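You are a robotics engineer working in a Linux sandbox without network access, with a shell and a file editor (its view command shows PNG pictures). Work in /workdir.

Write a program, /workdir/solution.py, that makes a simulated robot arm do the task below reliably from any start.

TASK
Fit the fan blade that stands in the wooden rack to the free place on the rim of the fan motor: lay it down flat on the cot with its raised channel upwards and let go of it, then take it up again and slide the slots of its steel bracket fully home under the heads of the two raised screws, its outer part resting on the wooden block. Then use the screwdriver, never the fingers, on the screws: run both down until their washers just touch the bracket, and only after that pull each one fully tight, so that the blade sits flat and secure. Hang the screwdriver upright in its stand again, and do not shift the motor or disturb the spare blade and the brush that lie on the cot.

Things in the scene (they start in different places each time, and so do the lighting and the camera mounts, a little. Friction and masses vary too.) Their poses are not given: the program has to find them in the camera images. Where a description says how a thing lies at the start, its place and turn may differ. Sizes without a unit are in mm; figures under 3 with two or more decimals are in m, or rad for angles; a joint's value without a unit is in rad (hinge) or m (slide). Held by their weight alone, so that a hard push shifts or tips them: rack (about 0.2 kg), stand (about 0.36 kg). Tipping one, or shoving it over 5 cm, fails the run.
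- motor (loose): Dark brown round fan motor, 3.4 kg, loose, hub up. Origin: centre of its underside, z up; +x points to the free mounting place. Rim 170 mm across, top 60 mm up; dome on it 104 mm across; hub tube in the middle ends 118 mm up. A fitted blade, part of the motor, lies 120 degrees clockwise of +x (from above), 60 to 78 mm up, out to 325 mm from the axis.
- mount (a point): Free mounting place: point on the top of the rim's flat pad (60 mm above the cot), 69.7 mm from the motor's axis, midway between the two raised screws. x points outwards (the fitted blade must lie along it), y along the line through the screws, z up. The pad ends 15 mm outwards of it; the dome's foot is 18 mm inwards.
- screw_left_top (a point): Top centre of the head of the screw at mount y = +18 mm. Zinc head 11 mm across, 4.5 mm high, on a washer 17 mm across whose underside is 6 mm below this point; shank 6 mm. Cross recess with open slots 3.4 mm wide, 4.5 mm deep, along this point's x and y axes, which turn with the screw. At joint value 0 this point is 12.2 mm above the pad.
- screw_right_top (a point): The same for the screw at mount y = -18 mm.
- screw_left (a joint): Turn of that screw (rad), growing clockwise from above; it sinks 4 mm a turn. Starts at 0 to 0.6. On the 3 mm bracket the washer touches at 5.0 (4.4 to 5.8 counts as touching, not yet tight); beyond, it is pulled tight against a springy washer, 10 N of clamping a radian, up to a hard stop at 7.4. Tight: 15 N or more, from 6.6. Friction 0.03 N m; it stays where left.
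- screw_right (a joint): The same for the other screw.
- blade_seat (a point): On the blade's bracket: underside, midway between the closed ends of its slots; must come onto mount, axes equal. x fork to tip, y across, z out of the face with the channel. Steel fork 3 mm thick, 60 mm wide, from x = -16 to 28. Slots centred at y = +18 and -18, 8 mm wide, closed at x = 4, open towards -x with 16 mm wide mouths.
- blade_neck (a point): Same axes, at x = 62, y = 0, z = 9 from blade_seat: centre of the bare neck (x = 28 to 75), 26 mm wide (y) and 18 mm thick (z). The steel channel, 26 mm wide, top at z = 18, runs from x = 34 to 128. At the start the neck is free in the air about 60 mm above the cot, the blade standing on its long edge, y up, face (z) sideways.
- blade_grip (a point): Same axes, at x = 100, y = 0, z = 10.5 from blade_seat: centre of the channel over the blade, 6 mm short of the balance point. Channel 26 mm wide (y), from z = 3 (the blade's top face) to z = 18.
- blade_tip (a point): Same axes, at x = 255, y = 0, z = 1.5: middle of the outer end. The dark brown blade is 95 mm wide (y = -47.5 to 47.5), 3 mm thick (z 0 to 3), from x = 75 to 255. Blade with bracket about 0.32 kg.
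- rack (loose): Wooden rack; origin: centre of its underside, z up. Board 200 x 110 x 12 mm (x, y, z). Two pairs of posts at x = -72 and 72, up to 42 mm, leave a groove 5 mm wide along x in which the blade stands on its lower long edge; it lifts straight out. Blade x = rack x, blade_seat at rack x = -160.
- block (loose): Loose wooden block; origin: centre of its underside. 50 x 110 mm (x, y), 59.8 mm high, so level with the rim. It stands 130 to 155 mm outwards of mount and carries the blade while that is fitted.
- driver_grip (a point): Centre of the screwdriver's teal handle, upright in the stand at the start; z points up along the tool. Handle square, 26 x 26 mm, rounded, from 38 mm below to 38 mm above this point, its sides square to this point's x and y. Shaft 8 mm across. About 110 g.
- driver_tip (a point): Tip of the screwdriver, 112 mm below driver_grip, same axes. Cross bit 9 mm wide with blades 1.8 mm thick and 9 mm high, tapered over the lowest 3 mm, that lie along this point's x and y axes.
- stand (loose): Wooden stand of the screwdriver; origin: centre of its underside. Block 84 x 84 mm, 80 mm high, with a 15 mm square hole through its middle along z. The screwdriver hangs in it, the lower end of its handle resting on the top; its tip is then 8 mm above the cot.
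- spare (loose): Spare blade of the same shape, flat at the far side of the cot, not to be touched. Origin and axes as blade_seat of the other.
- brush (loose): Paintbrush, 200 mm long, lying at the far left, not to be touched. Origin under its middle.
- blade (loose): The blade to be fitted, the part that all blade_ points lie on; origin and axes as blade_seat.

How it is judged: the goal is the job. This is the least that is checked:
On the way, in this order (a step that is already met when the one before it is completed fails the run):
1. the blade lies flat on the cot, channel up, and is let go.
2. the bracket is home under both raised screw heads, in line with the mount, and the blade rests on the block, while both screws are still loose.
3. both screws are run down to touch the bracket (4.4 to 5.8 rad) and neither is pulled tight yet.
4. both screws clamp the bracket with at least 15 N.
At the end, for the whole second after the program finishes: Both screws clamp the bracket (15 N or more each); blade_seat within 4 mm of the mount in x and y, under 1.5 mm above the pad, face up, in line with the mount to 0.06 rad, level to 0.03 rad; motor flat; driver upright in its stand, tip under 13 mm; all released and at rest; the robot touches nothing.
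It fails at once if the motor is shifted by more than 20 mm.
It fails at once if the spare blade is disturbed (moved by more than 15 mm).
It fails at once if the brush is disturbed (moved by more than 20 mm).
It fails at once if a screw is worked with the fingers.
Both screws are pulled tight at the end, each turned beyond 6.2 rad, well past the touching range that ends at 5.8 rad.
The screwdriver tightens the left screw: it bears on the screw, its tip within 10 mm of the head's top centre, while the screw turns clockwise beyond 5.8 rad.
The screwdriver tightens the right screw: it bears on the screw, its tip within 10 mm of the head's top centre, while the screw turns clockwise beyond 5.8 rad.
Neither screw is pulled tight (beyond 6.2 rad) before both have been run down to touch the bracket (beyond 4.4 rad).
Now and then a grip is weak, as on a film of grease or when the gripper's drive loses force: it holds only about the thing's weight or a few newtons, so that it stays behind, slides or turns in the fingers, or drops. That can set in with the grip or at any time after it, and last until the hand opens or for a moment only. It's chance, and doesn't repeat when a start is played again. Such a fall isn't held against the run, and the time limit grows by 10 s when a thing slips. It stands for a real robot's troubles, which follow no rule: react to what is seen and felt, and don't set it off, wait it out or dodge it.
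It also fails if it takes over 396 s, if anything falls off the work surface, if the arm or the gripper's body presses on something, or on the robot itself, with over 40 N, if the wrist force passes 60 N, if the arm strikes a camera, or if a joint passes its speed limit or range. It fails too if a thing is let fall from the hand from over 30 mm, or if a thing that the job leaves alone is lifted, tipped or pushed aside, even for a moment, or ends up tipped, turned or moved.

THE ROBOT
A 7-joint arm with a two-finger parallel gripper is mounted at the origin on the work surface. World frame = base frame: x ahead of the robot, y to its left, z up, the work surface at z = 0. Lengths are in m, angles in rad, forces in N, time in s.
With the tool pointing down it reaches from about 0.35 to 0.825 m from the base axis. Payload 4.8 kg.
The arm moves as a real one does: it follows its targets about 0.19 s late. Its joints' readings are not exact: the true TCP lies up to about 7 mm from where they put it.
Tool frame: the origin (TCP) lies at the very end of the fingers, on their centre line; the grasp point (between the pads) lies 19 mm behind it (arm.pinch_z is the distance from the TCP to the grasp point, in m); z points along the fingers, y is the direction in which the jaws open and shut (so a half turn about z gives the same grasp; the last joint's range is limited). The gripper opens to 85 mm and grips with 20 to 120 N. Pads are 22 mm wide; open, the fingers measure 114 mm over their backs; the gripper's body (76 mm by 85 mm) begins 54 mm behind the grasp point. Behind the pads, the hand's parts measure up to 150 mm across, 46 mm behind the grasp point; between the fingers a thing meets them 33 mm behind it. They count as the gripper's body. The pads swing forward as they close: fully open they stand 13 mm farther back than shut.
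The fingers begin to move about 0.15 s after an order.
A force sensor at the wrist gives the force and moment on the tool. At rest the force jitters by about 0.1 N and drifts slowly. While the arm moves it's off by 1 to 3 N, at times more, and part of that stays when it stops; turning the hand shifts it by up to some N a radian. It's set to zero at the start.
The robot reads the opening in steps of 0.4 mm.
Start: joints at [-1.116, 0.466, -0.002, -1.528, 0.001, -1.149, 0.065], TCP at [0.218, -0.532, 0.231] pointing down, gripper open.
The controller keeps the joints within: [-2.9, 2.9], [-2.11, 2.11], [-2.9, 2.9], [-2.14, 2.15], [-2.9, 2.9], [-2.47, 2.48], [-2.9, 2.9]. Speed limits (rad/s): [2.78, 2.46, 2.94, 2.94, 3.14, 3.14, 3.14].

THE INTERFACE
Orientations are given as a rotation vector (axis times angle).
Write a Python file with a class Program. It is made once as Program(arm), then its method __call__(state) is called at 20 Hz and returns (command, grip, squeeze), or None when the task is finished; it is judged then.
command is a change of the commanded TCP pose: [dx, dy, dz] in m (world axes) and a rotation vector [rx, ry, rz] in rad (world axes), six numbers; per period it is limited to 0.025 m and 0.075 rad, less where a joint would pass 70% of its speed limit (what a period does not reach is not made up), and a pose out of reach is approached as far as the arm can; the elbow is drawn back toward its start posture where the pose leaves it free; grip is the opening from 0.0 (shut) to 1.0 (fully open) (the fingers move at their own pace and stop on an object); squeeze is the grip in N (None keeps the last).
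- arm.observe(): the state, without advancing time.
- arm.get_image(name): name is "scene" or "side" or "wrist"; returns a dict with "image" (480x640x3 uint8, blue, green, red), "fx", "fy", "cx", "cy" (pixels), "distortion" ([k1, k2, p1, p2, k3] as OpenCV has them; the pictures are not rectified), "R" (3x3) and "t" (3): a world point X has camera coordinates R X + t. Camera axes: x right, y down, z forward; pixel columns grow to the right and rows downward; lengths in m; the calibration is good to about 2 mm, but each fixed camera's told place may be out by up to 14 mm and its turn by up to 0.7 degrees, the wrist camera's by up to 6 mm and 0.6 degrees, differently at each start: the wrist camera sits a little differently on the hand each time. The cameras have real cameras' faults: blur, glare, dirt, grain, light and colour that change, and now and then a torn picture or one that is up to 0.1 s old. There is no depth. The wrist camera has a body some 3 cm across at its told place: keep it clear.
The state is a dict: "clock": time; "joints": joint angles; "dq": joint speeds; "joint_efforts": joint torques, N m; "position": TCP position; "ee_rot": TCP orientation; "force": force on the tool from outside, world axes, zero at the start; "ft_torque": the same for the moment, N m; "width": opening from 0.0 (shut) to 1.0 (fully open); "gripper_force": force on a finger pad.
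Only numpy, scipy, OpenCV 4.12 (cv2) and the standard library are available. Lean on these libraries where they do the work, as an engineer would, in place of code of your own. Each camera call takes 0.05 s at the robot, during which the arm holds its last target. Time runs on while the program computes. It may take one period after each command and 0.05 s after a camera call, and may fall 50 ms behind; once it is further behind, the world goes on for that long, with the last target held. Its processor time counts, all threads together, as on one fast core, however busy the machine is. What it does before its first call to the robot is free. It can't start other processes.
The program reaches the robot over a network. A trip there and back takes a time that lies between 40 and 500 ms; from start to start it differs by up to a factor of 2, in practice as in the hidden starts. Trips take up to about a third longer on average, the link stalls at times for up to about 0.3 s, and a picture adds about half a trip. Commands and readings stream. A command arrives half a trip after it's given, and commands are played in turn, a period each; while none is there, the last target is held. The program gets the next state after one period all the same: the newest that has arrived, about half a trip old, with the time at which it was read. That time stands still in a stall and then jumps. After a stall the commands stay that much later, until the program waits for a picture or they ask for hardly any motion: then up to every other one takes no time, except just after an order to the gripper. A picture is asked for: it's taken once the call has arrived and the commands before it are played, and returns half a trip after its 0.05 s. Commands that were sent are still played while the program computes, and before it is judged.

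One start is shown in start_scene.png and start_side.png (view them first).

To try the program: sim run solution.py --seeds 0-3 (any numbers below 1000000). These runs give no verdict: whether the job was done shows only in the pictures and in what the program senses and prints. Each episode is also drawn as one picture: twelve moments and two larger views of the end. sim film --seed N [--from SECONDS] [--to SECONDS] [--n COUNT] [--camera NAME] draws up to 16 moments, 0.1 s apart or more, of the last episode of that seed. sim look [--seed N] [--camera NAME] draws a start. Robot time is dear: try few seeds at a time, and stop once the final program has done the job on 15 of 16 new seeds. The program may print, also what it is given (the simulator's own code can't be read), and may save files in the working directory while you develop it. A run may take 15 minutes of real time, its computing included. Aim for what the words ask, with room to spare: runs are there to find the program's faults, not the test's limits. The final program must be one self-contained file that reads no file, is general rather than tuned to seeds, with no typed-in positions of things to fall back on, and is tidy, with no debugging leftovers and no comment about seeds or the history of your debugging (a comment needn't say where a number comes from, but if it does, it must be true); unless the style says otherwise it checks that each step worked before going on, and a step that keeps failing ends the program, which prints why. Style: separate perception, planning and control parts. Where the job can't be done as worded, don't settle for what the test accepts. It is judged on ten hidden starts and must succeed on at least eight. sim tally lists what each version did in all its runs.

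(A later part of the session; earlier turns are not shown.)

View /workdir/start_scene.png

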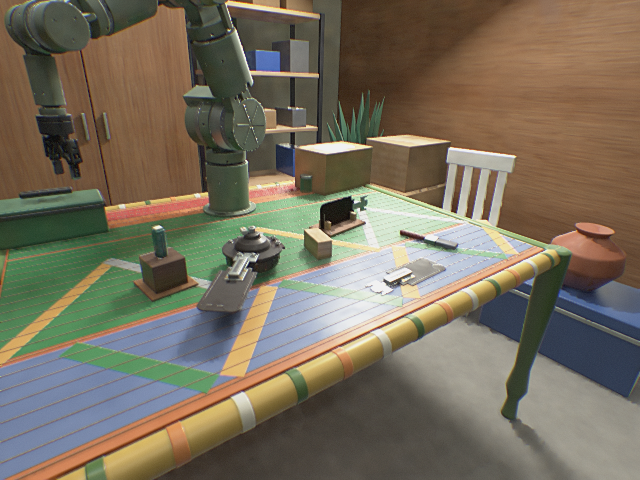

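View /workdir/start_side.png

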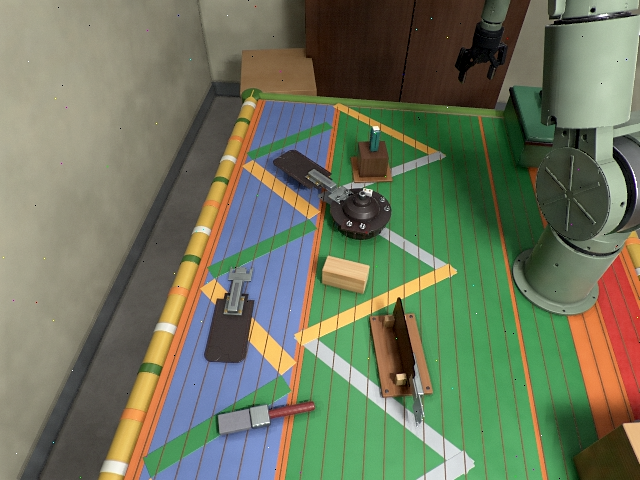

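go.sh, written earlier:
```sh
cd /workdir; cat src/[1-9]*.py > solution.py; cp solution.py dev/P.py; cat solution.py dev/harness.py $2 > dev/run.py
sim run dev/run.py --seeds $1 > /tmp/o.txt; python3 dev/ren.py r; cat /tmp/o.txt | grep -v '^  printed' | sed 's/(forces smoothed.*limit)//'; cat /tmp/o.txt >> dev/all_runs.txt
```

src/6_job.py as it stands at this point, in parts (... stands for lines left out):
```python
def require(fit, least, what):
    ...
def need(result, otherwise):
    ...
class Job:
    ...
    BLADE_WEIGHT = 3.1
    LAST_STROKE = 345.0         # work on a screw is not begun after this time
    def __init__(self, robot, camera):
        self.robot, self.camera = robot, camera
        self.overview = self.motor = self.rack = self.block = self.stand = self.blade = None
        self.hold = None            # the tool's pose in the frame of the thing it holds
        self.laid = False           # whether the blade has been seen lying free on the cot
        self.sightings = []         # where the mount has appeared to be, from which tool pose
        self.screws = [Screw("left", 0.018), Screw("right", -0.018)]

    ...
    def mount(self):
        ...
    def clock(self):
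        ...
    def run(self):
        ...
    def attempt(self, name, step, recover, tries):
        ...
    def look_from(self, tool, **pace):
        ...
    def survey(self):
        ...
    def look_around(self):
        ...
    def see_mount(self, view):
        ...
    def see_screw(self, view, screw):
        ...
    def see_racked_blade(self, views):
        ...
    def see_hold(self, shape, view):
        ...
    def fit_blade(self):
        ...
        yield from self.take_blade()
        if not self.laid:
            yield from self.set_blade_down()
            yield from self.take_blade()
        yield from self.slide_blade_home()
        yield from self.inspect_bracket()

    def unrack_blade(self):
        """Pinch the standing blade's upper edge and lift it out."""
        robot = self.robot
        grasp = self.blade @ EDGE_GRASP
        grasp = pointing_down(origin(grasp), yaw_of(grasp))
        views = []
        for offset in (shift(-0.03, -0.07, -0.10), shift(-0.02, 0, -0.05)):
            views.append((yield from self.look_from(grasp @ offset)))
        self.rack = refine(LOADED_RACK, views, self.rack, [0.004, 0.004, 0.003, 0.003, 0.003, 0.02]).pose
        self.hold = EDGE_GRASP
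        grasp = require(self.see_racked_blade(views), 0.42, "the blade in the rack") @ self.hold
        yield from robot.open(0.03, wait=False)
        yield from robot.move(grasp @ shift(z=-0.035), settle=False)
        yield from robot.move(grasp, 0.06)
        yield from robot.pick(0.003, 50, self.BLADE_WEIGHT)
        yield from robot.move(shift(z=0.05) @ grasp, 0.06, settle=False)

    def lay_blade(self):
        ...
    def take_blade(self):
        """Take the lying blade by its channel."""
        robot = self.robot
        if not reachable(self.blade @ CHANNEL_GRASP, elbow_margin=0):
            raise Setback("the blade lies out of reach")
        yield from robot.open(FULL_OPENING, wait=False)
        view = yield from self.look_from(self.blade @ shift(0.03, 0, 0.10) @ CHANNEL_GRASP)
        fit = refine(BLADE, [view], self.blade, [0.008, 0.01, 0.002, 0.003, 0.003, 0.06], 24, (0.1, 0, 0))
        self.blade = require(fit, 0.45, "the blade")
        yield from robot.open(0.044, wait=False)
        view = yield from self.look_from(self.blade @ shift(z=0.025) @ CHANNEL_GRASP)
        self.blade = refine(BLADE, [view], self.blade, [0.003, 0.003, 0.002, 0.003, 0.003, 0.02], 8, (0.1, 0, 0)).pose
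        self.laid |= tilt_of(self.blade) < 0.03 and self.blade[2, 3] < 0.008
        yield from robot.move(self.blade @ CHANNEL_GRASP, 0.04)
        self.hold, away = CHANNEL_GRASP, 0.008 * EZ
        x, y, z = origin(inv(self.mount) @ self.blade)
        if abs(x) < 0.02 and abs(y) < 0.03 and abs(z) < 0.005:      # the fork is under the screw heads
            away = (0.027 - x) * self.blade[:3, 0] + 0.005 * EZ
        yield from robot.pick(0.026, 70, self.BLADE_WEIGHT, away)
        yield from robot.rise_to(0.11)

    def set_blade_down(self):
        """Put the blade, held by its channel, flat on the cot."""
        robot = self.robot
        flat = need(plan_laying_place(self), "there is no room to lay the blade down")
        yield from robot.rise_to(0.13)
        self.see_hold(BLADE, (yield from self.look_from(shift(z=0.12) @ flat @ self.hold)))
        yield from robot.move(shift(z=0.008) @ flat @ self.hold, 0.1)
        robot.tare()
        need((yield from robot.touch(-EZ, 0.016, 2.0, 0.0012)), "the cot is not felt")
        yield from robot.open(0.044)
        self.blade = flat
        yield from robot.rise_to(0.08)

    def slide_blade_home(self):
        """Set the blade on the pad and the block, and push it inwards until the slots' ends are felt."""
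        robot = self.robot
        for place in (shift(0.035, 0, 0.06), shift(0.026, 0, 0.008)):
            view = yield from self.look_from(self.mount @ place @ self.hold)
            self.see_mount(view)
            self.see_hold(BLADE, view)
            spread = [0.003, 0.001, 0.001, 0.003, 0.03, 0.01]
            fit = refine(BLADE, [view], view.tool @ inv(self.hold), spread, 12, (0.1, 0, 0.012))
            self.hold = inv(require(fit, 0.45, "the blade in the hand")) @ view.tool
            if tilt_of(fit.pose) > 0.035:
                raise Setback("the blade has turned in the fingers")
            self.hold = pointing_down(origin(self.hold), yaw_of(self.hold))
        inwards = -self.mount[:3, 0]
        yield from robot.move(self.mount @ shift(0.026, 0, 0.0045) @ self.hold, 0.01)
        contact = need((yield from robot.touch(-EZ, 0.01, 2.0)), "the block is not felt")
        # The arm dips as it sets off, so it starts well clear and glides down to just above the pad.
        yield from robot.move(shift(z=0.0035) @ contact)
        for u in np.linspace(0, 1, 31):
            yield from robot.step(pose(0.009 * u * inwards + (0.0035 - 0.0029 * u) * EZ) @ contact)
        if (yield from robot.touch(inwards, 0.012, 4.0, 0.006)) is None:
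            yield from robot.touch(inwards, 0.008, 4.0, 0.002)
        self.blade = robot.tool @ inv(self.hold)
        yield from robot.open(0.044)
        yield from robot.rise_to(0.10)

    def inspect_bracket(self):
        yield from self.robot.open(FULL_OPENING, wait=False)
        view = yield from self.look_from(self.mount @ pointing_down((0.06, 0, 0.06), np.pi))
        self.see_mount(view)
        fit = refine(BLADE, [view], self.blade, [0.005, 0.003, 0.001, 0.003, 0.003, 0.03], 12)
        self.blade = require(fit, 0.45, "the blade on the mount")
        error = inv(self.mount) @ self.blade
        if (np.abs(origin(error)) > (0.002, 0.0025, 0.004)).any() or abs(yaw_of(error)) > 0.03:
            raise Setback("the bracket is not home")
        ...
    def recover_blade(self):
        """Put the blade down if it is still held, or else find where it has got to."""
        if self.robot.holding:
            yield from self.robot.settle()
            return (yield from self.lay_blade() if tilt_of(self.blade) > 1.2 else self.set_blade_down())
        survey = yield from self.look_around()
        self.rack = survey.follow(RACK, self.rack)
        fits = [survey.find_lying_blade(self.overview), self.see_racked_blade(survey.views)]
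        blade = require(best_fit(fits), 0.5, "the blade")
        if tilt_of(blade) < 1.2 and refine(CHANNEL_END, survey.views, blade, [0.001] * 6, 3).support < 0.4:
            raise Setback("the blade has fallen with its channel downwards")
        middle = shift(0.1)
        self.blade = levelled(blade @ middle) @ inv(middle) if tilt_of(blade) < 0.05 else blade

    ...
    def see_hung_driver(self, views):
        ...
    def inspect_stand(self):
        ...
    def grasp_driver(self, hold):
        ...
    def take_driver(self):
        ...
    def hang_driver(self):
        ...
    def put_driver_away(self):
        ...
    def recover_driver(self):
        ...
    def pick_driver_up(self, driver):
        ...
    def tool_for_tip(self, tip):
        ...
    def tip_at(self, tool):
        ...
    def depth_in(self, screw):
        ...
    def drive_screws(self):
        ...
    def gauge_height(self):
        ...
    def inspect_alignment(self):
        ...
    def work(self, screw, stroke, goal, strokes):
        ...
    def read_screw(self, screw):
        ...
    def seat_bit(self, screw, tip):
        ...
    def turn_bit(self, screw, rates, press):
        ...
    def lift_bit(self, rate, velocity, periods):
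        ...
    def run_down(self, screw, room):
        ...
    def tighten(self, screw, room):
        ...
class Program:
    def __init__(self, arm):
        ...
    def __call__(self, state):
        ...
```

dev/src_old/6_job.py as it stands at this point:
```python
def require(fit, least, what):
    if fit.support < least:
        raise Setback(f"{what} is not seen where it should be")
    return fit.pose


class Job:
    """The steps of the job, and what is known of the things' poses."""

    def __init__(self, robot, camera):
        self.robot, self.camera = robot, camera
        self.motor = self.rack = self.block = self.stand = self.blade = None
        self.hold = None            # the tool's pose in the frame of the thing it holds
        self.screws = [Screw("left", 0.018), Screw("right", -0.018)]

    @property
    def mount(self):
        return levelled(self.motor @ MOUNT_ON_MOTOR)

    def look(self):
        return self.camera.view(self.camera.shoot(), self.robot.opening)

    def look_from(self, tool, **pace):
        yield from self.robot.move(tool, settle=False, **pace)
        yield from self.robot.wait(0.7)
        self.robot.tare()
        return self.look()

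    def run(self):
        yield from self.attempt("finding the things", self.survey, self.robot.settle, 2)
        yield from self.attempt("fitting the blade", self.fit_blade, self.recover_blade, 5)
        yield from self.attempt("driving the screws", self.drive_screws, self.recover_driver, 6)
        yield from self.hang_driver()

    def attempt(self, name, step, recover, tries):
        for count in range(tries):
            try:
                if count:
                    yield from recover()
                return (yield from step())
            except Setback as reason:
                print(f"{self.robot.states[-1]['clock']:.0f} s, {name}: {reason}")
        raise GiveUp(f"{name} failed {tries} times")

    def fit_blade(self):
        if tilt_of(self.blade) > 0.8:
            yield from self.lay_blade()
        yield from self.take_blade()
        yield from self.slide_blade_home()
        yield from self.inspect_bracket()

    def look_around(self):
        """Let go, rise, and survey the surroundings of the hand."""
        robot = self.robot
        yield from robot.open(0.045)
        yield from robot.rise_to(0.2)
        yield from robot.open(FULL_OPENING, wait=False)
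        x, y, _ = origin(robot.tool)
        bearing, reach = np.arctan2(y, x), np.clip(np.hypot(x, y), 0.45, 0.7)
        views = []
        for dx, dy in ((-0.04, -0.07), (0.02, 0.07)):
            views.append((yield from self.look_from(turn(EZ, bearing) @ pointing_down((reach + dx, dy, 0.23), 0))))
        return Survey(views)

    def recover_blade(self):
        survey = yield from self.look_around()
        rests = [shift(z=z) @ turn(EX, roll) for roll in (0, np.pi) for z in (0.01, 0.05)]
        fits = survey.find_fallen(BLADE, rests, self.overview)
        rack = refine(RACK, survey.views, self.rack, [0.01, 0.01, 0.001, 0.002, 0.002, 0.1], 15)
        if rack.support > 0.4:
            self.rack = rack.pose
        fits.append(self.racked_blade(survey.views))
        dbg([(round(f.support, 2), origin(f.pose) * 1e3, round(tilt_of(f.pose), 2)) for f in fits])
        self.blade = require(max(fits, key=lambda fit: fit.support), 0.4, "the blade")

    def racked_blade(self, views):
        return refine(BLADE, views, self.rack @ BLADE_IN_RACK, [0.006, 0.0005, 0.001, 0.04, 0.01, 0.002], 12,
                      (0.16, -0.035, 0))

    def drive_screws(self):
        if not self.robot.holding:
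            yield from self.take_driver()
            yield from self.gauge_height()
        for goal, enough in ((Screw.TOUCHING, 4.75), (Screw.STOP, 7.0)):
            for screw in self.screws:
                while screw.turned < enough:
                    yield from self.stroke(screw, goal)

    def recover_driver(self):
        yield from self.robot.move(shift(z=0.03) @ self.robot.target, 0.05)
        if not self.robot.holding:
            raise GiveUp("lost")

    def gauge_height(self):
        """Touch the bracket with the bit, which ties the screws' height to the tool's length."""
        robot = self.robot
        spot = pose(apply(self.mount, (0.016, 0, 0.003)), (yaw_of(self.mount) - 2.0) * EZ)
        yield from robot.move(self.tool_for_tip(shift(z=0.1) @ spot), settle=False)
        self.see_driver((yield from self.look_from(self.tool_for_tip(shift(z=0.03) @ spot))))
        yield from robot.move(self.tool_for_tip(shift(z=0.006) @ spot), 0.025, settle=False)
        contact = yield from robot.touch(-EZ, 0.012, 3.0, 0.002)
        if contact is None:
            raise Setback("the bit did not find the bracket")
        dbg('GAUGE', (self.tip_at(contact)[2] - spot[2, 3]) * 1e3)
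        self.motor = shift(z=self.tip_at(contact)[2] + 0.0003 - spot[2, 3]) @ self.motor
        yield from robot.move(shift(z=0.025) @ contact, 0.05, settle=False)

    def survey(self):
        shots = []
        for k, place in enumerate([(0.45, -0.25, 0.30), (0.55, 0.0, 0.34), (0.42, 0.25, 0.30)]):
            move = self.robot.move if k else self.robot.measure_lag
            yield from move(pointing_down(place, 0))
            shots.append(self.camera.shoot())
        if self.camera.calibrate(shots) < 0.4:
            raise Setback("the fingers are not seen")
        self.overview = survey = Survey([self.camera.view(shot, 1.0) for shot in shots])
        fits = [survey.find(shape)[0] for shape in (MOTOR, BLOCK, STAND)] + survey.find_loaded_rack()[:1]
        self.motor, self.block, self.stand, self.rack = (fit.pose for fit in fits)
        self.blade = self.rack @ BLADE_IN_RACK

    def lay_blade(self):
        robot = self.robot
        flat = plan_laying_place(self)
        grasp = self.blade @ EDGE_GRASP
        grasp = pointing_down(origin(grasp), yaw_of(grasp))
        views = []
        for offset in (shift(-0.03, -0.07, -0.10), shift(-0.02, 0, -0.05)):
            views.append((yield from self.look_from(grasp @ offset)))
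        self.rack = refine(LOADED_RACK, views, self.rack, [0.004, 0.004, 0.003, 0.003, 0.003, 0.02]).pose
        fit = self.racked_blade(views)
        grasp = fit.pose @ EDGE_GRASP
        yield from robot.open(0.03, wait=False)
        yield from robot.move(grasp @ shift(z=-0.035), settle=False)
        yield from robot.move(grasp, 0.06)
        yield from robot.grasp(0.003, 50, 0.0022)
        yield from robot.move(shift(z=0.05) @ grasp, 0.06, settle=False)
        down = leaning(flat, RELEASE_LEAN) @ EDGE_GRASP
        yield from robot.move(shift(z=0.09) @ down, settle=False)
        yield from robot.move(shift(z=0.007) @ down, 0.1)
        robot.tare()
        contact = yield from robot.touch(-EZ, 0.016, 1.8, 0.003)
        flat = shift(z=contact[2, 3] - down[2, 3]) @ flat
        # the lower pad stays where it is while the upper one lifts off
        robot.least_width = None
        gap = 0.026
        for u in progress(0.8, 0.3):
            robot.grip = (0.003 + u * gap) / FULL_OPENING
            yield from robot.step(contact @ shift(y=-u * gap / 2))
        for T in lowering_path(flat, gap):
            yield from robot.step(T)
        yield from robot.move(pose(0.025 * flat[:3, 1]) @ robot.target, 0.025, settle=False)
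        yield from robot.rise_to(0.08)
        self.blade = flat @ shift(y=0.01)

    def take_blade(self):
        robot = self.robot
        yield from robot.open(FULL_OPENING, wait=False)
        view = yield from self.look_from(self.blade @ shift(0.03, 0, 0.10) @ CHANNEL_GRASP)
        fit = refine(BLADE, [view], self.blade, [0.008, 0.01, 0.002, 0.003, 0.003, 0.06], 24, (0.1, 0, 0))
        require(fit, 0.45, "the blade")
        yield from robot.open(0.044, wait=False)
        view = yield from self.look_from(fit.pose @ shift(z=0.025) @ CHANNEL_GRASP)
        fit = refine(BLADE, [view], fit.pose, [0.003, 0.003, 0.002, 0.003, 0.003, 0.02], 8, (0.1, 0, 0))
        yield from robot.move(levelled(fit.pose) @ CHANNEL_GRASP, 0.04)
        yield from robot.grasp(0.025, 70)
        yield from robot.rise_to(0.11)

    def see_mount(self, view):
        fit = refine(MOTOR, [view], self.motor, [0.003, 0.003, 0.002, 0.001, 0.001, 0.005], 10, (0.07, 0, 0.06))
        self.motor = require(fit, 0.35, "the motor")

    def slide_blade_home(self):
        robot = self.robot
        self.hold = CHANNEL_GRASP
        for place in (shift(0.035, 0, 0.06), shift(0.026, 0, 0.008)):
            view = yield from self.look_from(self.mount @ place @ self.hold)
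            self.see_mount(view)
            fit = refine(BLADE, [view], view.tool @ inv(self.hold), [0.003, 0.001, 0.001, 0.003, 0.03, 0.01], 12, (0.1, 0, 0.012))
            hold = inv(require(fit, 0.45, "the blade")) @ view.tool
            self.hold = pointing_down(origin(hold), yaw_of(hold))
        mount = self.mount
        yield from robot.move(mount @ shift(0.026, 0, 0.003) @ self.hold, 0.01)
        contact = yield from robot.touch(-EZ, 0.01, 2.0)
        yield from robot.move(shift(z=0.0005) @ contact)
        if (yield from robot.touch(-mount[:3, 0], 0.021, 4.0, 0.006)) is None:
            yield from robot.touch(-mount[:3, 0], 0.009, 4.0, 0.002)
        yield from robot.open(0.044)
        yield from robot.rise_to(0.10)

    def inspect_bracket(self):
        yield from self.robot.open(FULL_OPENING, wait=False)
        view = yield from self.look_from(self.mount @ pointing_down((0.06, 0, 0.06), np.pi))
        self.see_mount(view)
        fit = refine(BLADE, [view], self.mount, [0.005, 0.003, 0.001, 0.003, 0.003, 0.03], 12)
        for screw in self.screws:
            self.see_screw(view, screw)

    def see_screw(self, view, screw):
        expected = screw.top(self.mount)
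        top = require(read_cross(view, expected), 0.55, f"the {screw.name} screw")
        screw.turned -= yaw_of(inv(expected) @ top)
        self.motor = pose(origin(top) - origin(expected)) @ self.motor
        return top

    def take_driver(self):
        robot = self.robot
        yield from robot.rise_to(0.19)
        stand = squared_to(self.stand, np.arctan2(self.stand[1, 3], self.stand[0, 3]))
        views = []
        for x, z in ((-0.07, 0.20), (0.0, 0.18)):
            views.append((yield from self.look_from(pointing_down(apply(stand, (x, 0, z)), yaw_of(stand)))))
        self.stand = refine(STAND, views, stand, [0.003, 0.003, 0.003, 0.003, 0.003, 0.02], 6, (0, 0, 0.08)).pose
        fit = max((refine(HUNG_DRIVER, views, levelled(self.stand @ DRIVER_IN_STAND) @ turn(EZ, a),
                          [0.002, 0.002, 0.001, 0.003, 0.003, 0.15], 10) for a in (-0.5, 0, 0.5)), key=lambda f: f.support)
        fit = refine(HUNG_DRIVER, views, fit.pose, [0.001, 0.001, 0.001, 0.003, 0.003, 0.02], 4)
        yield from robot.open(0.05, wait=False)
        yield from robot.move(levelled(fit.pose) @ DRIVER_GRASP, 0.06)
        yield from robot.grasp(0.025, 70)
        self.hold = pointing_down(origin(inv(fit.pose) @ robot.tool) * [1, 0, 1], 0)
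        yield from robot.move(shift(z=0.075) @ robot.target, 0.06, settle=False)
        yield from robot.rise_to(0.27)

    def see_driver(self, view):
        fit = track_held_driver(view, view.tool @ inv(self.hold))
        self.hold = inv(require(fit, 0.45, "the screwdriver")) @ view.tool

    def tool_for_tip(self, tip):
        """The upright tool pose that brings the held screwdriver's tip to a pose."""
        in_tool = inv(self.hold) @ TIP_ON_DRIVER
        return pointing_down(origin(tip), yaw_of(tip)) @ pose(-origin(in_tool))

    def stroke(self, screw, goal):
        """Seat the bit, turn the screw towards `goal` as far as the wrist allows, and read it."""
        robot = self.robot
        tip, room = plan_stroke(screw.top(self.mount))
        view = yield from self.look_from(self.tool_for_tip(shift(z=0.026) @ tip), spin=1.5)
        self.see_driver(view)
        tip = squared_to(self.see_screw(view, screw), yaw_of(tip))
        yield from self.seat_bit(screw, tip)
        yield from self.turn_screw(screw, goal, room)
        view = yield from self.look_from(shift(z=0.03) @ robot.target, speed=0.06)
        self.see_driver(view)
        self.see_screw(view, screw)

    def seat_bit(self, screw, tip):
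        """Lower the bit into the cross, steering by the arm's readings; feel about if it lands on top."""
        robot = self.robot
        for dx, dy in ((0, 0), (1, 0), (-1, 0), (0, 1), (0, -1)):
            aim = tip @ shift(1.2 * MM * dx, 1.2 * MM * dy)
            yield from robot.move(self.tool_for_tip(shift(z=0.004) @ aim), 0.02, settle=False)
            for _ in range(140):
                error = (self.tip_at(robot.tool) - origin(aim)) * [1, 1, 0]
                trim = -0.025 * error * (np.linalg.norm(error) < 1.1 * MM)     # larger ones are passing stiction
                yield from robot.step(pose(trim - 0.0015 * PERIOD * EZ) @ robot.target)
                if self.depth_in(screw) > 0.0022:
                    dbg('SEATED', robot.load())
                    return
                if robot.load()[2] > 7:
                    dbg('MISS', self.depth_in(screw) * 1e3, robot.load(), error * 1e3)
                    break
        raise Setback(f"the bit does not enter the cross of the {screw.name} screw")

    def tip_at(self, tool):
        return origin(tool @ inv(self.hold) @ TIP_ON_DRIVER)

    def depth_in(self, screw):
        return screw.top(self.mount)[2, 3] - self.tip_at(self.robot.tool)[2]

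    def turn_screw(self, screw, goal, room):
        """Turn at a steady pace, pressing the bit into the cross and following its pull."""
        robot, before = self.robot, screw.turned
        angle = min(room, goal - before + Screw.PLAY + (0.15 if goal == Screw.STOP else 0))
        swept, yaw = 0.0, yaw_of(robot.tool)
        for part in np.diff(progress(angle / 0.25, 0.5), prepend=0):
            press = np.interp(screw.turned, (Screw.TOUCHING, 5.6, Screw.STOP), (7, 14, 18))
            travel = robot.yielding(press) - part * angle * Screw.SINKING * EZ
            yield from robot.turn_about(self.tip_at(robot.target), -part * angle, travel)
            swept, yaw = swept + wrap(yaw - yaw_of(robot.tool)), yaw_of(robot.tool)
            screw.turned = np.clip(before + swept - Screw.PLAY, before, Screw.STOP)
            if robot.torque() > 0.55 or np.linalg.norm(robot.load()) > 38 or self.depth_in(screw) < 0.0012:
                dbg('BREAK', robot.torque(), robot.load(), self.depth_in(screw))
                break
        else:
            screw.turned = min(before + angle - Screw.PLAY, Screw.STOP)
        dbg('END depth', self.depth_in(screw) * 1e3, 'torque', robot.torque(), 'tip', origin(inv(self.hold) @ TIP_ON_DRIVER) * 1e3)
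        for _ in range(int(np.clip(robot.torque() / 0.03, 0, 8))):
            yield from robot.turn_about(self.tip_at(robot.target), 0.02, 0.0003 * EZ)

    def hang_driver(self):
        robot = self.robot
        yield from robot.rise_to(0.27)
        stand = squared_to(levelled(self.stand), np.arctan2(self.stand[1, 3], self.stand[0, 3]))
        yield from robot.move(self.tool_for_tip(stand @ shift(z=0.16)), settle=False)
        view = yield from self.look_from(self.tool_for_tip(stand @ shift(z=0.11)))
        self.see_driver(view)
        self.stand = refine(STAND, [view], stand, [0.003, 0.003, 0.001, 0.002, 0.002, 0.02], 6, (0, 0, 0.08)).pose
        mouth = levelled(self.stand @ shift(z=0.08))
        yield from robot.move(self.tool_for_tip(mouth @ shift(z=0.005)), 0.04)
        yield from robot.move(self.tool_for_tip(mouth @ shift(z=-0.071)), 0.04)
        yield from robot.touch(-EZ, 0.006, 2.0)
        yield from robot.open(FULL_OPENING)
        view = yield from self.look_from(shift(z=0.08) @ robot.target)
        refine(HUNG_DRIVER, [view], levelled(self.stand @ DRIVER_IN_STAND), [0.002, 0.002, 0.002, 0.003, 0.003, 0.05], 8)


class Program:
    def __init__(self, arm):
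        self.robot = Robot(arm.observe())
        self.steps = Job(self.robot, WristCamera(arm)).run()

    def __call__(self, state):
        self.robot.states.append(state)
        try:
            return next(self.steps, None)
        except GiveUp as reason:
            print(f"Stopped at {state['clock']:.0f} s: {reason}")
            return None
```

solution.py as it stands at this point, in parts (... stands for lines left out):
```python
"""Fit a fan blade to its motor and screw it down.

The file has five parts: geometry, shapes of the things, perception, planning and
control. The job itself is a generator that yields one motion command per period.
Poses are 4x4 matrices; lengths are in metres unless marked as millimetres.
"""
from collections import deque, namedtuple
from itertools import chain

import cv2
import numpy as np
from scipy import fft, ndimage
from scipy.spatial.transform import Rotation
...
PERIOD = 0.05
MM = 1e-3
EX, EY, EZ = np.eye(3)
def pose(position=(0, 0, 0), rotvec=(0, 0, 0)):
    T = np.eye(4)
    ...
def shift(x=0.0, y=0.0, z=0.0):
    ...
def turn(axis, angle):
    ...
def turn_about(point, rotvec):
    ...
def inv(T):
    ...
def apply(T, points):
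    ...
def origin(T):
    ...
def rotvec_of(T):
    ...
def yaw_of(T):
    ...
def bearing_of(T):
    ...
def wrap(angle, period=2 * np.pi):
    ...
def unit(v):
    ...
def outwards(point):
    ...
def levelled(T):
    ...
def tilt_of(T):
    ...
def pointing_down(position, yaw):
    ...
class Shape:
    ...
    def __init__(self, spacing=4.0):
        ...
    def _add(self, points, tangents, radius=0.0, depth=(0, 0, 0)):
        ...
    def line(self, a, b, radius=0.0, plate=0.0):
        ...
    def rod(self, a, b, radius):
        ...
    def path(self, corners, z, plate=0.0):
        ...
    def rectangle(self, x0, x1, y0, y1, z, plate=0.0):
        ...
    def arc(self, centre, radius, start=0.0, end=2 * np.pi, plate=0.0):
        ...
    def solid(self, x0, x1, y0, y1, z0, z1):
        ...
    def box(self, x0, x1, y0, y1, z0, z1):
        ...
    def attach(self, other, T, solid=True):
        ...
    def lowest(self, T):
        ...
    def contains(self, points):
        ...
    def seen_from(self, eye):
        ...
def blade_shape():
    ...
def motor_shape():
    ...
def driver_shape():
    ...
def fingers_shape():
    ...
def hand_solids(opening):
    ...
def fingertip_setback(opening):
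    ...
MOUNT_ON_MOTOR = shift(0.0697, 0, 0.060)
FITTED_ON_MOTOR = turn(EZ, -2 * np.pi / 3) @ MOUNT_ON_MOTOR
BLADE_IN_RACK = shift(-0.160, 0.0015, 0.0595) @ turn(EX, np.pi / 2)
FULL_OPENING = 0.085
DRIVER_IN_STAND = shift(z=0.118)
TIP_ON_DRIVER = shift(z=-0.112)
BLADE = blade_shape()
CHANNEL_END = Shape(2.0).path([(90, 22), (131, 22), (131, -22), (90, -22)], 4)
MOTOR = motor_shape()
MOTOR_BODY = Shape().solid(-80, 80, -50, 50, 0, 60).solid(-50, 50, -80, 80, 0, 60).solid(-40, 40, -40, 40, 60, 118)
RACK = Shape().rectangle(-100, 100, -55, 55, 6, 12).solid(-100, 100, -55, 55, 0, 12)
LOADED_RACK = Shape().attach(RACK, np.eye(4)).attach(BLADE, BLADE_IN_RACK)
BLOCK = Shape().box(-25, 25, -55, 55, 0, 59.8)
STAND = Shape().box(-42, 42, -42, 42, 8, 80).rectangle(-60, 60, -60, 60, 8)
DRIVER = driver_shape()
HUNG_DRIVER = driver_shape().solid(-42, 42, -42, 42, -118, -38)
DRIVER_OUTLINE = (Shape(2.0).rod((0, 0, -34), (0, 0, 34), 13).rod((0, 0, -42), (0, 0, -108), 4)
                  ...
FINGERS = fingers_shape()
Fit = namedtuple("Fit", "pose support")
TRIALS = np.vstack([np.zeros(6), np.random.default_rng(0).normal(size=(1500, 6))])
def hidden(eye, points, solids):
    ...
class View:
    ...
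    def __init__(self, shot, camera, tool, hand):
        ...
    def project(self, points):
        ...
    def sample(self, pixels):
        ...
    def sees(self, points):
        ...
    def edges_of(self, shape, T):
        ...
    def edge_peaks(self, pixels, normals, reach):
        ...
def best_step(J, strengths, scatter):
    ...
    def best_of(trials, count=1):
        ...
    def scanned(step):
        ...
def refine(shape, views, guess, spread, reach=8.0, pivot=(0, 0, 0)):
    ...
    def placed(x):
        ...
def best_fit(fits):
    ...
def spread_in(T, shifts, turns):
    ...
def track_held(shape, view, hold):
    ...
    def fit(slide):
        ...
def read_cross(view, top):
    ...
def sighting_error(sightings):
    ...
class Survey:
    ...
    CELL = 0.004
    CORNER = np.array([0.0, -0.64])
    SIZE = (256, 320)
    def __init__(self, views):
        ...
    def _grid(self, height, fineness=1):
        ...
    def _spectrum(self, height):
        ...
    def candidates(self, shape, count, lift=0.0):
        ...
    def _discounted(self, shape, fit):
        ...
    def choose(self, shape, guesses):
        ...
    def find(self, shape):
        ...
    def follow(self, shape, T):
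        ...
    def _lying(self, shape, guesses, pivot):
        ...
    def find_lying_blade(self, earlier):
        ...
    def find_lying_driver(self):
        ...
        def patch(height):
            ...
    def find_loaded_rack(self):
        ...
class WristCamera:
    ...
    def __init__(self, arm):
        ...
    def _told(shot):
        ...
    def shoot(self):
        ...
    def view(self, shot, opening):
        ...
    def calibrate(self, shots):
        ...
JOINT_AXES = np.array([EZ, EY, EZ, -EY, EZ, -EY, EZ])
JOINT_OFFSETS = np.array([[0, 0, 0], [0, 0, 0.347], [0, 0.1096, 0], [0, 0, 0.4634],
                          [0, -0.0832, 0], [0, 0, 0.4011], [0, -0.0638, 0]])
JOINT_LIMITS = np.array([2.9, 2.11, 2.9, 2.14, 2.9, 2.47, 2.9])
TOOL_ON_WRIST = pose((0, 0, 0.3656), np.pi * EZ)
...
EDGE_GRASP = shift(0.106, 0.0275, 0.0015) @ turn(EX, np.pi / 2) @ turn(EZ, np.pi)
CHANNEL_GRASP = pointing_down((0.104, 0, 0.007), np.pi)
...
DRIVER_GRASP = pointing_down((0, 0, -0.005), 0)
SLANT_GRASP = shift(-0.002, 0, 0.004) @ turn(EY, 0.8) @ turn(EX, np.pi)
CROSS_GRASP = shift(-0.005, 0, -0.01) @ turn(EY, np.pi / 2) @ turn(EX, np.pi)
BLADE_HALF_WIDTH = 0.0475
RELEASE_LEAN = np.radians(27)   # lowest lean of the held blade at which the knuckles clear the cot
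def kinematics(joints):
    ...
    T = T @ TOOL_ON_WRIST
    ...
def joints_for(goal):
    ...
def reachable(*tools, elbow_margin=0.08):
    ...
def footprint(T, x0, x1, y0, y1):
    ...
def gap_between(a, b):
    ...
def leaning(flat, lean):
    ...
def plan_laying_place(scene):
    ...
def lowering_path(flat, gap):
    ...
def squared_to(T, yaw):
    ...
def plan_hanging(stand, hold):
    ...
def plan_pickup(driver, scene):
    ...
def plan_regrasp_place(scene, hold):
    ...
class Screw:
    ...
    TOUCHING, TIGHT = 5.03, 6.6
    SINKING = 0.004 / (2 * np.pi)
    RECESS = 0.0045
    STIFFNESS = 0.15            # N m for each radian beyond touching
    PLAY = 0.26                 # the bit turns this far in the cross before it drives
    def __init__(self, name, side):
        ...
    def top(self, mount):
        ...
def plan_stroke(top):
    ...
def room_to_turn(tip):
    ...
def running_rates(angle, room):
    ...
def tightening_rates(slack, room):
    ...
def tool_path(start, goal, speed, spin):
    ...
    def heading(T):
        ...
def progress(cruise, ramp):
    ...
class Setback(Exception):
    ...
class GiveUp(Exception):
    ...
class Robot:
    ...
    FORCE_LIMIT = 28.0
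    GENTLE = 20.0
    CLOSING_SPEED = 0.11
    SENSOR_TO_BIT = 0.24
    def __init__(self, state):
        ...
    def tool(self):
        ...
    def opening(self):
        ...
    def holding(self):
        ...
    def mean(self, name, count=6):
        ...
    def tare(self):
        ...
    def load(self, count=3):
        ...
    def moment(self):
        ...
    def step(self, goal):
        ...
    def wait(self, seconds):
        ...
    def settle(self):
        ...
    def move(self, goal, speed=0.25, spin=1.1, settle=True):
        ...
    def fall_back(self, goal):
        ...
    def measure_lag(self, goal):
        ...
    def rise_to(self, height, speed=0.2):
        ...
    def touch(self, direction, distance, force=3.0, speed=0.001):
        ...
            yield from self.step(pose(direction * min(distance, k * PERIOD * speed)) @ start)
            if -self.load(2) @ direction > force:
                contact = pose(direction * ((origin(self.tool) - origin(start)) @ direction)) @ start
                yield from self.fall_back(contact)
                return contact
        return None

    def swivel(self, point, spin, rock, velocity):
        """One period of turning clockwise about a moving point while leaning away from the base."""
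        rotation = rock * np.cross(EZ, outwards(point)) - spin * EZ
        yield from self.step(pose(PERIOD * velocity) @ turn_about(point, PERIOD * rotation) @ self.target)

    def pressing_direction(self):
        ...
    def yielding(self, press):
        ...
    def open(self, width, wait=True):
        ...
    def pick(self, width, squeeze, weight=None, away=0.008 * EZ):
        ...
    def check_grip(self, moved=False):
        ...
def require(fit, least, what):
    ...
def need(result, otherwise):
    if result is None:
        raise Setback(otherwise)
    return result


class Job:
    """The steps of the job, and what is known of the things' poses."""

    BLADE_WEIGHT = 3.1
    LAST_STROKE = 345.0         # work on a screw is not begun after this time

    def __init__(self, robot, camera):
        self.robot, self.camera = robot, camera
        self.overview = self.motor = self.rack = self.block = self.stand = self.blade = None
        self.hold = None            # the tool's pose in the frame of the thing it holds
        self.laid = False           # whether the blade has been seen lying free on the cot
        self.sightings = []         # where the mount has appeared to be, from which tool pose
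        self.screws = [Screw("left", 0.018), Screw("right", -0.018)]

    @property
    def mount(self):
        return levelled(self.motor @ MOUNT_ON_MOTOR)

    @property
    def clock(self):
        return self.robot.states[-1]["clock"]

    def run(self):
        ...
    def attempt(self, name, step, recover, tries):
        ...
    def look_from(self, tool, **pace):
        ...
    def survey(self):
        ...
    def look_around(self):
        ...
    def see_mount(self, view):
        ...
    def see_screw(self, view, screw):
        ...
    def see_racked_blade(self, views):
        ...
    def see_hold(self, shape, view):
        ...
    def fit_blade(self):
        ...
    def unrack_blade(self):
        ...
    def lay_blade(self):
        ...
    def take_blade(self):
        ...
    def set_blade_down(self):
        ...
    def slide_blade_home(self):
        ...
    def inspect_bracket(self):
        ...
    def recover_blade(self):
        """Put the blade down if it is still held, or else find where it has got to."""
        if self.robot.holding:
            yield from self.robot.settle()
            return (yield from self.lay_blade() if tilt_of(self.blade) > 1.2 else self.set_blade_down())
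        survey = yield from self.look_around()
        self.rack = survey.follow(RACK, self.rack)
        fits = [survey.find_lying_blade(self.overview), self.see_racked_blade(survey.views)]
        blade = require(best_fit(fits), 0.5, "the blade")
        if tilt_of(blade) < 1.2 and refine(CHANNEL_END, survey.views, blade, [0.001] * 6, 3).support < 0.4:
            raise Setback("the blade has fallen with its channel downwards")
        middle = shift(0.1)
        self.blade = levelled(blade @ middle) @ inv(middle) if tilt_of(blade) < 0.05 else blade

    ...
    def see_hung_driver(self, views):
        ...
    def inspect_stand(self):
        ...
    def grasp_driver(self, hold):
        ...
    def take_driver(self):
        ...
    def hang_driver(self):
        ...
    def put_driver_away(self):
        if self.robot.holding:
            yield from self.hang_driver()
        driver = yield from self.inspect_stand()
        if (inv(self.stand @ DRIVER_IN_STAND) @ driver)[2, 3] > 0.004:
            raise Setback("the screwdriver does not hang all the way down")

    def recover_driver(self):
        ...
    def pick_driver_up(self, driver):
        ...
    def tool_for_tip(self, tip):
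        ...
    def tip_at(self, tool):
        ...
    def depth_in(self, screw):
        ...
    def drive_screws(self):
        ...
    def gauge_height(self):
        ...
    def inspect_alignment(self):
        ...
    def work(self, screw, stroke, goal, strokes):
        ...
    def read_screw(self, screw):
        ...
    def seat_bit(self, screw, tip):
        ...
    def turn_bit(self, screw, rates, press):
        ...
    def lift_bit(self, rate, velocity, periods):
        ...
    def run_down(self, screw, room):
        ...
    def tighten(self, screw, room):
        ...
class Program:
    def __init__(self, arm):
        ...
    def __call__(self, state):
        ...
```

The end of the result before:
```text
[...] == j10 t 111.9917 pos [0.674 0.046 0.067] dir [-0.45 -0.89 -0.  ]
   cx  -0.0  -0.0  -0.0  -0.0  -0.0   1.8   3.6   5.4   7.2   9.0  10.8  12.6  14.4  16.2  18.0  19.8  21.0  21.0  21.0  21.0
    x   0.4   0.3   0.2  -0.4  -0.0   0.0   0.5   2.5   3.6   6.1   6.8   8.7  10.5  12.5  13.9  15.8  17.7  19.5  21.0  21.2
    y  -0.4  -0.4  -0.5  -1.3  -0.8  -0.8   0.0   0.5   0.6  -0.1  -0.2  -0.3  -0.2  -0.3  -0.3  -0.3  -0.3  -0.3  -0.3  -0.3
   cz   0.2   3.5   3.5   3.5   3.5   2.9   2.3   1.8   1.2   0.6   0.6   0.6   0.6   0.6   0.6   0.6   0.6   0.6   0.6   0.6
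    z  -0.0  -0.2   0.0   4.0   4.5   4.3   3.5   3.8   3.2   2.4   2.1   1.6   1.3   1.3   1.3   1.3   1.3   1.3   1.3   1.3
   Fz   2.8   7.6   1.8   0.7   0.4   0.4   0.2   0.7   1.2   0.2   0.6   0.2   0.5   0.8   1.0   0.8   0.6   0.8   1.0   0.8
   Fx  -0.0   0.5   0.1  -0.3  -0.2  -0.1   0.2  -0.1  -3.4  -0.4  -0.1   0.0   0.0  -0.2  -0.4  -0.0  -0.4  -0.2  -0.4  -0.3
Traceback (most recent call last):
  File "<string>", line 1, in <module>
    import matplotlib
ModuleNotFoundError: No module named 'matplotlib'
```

```bash
cd /workdir && cat > /tmp/e.py <<'E'
import sys; sys.path.insert(0,'dev')
from ed import *
sub(J,'''        self.laid = False           # whether the blade has been seen lying free on the cot
''','')
cut(J,'''        yield from self.take_blade()
        if not self.laid:''','''    def unrack_blade''','''        yield from self.straddle_channel()
        x, y, z = origin(inv(self.mount) @ self.blade)
        if abs(x) < 0.026 and abs(y) < 0.01 and abs(z) < 0.004:     # the fork is under the screw heads
            yield from self.regrip_on_pad(x)
        else:
            yield from self.take_blade()
            yield from self.offer_blade()
        yield from self.slide_blade_home()
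        yield from self.inspect_bracket()

''')
sub(J,'''    def take_blade(self):
        """Take the lying blade by its channel."""
''','''    def straddle_channel(self):
        """Bring the open fingers down either side of the lying blade's channel."""
''')
cut(J,'''        self.laid |= tilt_of''','''    def set_blade_down''','''        self.hold = CHANNEL_GRASP
        yield from robot.move(self.blade @ self.hold, 0.04)

    def take_blade(self):
        """Lift the blade; unless it lay flat on the cot, set it down there and take it afresh."""
        for _ in range(2):
            yield from self.robot.pick(0.026, 70, self.BLADE_WEIGHT)
            yield from self.robot.rise_to(0.11)
            if tilt_of(self.blade) < 0.03 and self.blade[2, 3] < 0.008:
                return
            yield from self.set_blade_down()
            yield from self.straddle_channel()
        raise Setback("the blade does not lie flat on the cot")

''')
sub(J,'''    def slide_blade_home(self):
        """Set the blade on the pad and the block, and push it inwards until the slots' ends are felt."""
''','''    def offer_blade(self):
        """Line the blade up short of the screws, feel for the pad and the block, and hover just above them."""
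''')
cut(J,'''        inwards = -self.mount[:3, 0]
''','''        self.blade = robot.tool @ inv(self.hold)''','''        yield from robot.move(self.mount @ shift(0.026, 0, 0.0045) @ self.hold, 0.01)
        need((yield from robot.touch(-EZ, 0.01, 2.0)), "the block is not felt")
        yield from robot.ease_off(2.0)

    def regrip_on_pad(self, distance):
        """Take hold of a blade that has stopped short of home, and line it up again."""
        robot = self.robot
        yield from robot.pick(0.026, Robot.GENTLE, away=0.0005 * EZ)
        yield from robot.ease_off(2.0 - self.BLADE_WEIGHT)
        in_line = self.mount @ shift(distance) @ self.hold
        in_line[2, 3] = robot.target[2, 3]
        yield from robot.move(in_line, 0.003)
        robot.tare()

    def slide_blade_home(self):
        """Push the hovering blade inwards until the slots' ends are felt, and let go."""
        robot, inwards = self.robot, -self.mount[:3, 0]
        distance = (inv(self.mount) @ robot.target @ inv(self.hold))[0, 3]
        if (yield from robot.touch(inwards, max(distance - 0.005, 0), 4.0, 0.006)) is None:
            yield from robot.touch(inwards, 0.008, 4.0, 0.002)
''')
sub(J,'tilt_of(blade) < 0.05 else','tilt_of(blade) < 0.1 else')
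sub(C,'''    def swivel(self''','''    def ease_off(self, force):
        """Rise in small steps until the upward load is below a force."""
        for _ in range(6):
            yield from self.move(shift(z=0.0005) @ self.target)
            if self.load()[2] < force:
                return
        raise Setback("the hand does not come free")

    def swivel(self''')
E
python3 /tmp/e.py; cat dev/ed.py; sed -n '/    def fit_blade/,/def unrack_blade/p;/def straddle_channel/,/def inspect_bracket/p' src/6_job.py
cat > dev/x10.py <<'E'
_fb=Job.slide_blade_home
_once=[1]
def _sl(self):
    r=self.robot
    if _once and self.motor[0,3]<.52 and abs(self.motor[1,3]+.115)<.004:
        _once.pop();t=r.touch
        def t2(d,dist,*a):
            if dist==.008: r.touch=t;return None
            return (yield from t(d,dist-.004,*a))
        r.touch=t2
    yield from _fb(self)
Job.slide_blade_home=_sl
E
```

```text
def sub(f,a,b):
    s=open(f).read();assert s.count(a)==1,(f,a,s.count(a));open(f,'w').write(s.replace(a,b))
def cut(f,a,b,new):
    s=open(f).read();i=s.index(a);j=s.index(b,i);open(f,'w').write(s[:i]+new+s[j:])
G,S,V,PL,C,J=['/workdir/src/'+n for n in ('1_geom.py','2_shapes.py','3_percep.py','4_plan.py','5_ctrl.py','6_job.py')]
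    def fit_blade(self):
        if tilt_of(self.blade) > 1.2:
            yield from self.unrack_blade()
            yield from self.lay_blade()
        yield from self.straddle_channel()
        x, y, z = origin(inv(self.mount) @ self.blade)
        if abs(x) < 0.026 and abs(y) < 0.01 and abs(z) < 0.004:     # the fork is under the screw heads
            yield from self.regrip_on_pad(x)
        else:
            yield from self.take_blade()
            yield from self.offer_blade()
        yield from self.slide_blade_home()
        yield from self.inspect_bracket()

    def unrack_blade(self):
    def straddle_channel(self):
        """Bring the open fingers down either side of the lying blade's channel."""
        robot = self.robot
        if not reachable(self.blade @ CHANNEL_GRASP, elbow_margin=0):
            raise Setback("the blade lies out of reach")
        yield from robot.open(FULL_OPENING, wait=False)
        view = yield from self.look_from(self.blade @ shift(0.03, 0, 0.10) @ CHANNEL_GRASP)
        fit = refine(BLADE, [view], self.blade, [0.008, 0.01, 0.002, 0.003, 0.003, 0.06], 24, (0.1, 0, 0))
        self.blade = require(fit, 0.45, "the blade")
        yield from robot.open(0.044, wait=False)
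        view = yield from self.look_from(self.blade @ shift(z=0.025) @ CHANNEL_GRASP)
        self.blade = refine(BLADE, [view], self.blade, [0.003, 0.003, 0.002, 0.003, 0.003, 0.02], 8, (0.1, 0, 0)).pose
        self.hold = CHANNEL_GRASP
        yield from robot.move(self.blade @ self.hold, 0.04)

    def take_blade(self):
        """Lift the blade; unless it lay flat on the cot, set it down there and take it afresh."""
        for _ in range(2):
            yield from self.robot.pick(0.026, 70, self.BLADE_WEIGHT)
            yield from self.robot.rise_to(0.11)
            if tilt_of(self.blade) < 0.03 and self.blade[2, 3] < 0.008:
                return
            yield from self.set_blade_down()
            yield from self.straddle_channel()
        raise Setback("the blade does not lie flat on the cot")

    def set_blade_down(self):
        """Put the blade, held by its channel, flat on the cot."""
        robot = self.robot
        flat = need(plan_laying_place(self), "there is no room to lay the blade down")
        yield from robot.rise_to(0.13)
        self.see_hold(BLADE, (yield from self.look_from(shift(z=0.12) @ flat @ self.hold)))
        yield from robot.move(shift(z=0.008) @ flat @ self.hold, 0.1)
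        robot.tare()
        need((yield from robot.touch(-EZ, 0.016, 2.0, 0.0012)), "the cot is not felt")
        yield from robot.open(0.044)
        self.blade = flat
        yield from robot.rise_to(0.08)

    def offer_blade(self):
        """Line the blade up short of the screws, feel for the pad and the block, and hover just above them."""
        robot = self.robot
        for place in (shift(0.035, 0, 0.06), shift(0.026, 0, 0.008)):
            view = yield from self.look_from(self.mount @ place @ self.hold)
            self.see_mount(view)
            self.see_hold(BLADE, view)
            spread = [0.003, 0.001, 0.001, 0.003, 0.03, 0.01]
            fit = refine(BLADE, [view], view.tool @ inv(self.hold), spread, 12, (0.1, 0, 0.012))
            self.hold = inv(require(fit, 0.45, "the blade in the hand")) @ view.tool
            if tilt_of(fit.pose) > 0.035:
                raise Setback("the blade has turned in the fingers")
            self.hold = pointing_down(origin(self.hold), yaw_of(self.hold))
        yield from robot.move(self.mount @ shift(0.026, 0, 0.0045) @ self.hold, 0.01)
        need((yield from robot.touch(-EZ, 0.01, 2.0)), "the block is not felt")
        yield from robot.ease_off(2.0)

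    def regrip_on_pad(self, distance):
        """Take hold of a blade that has stopped short of home, and line it up again."""
        robot = self.robot
        yield from robot.pick(0.026, Robot.GENTLE, away=0.0005 * EZ)
        yield from robot.ease_off(2.0 - self.BLADE_WEIGHT)
        in_line = self.mount @ shift(distance) @ self.hold
        in_line[2, 3] = robot.target[2, 3]
        yield from robot.move(in_line, 0.003)
        robot.tare()

    def slide_blade_home(self):
        """Push the hovering blade inwards until the slots' ends are felt, and let go."""
        robot, inwards = self.robot, -self.mount[:3, 0]
        distance = (inv(self.mount) @ robot.target @ inv(self.hold))[0, 3]
        if (yield from robot.touch(inwards, max(distance - 0.005, 0), 4.0, 0.006)) is None:
            yield from robot.touch(inwards, 0.008, 4.0, 0.002)
        self.blade = robot.tool @ inv(self.hold)
        yield from robot.open(0.044)
        yield from robot.rise_to(0.10)

    def inspect_bracket(self):
```

```bash
cd /workdir && cat > /tmp/e.py <<'E'
import sys; sys.path.insert(0,'dev')
from ed import *
sub(J,'''        x, y, z = origin(inv(self.mount) @ self.blade)
        if abs(x) < 0.026 and abs(y) < 0.01 and abs(z) < 0.004:     # the fork is under the screw heads
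            yield from self.regrip_on_pad(x)
''','''        if self.fork_under_screws:
            yield from self.regrip_on_pad()
''')
sub(J,'''    @property
    def clock(self):''','''    @property
    def fork_under_screws(self):
        return (np.abs(origin(inv(self.mount) @ self.blade)) < (0.026, 0.01, 0.004)).all()

    @property
    def clock(self):''')
sub(J,'def regrip_on_pad(self, distance)','def regrip_on_pad(self)')
sub(J,'self.mount @ shift(distance) @ self.hold','self.mount @ shift((inv(self.mount) @ self.blade)[0, 3]) @ self.hold')
sub(J,'''        if self.robot.holding:
            yield from self.robot.settle()''','''        if self.robot.holding and not self.fork_under_screws:
            yield from self.robot.settle()''')
sub(G,'''The file has five parts: geometry, shapes of the things, perception, planning and
control. The job itself is a generator that yields one motion command per period.''','''The file has six parts: geometry, shapes of the things, perception, planning, control,
and the job itself, a generator that yields one motion command per period.''')
E
python3 /tmp/e.py; bash dev/go.sh 9,11,12,13 dev/x10.py 2>&1 | tail -40
```

```text
seed 9: ran (293.29 s, 7.22 s of it while the program computed)
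  peaks : {'wrist_N': 39.08, 'joint_speed': 0.46}
    /workdir/data/tmp_754198289358.pkl
    73 s, fitting the blade: the bracket is not home
    Done at 291 s: left screw at 6.81 rad, right screw at 6.84 rad
    lag 0.57
seed 11: ran (289.77 s, 7.12 s of it while the program computed)
  peaks : {'wrist_N': 36.33, 'joint_speed': 0.46}
    /workdir/data/tmp_754338328520.pkl
    Done at 287 s: left screw at 6.91 rad, right screw at 6.93 rad
    lag 0.74
seed 12: ran (280.8 s, 6.59 s of it while the program computed)
  peaks : {'wrist_N': 41.83, 'joint_speed': 0.46}
    /workdir/data/tmp_754196576270.pkl
    Done at 278 s: left screw at 6.73 rad, right screw at 6.69 rad
    lag 0.79
seed 13: ran (278.76 s, 5.96 s of it while the program computed)
  peaks : {'wrist_N': 34.55, 'joint_speed': 0.46}
    /workdir/data/tmp_754262325869.pkl
    Done at 276 s: left screw at 6.83 rad, right screw at 6.68 rad
    lag 0.77
seed 9 drawn, picture: /workdir/pics/film_58_9.png
seed 11 drawn, picture: /workdir/pics/film_58_11.png
seed 12 drawn, picture: /workdir/pics/film_58_12.png
seed 13 drawn, picture: /workdir/pics/film_58_13.png
4 run
```

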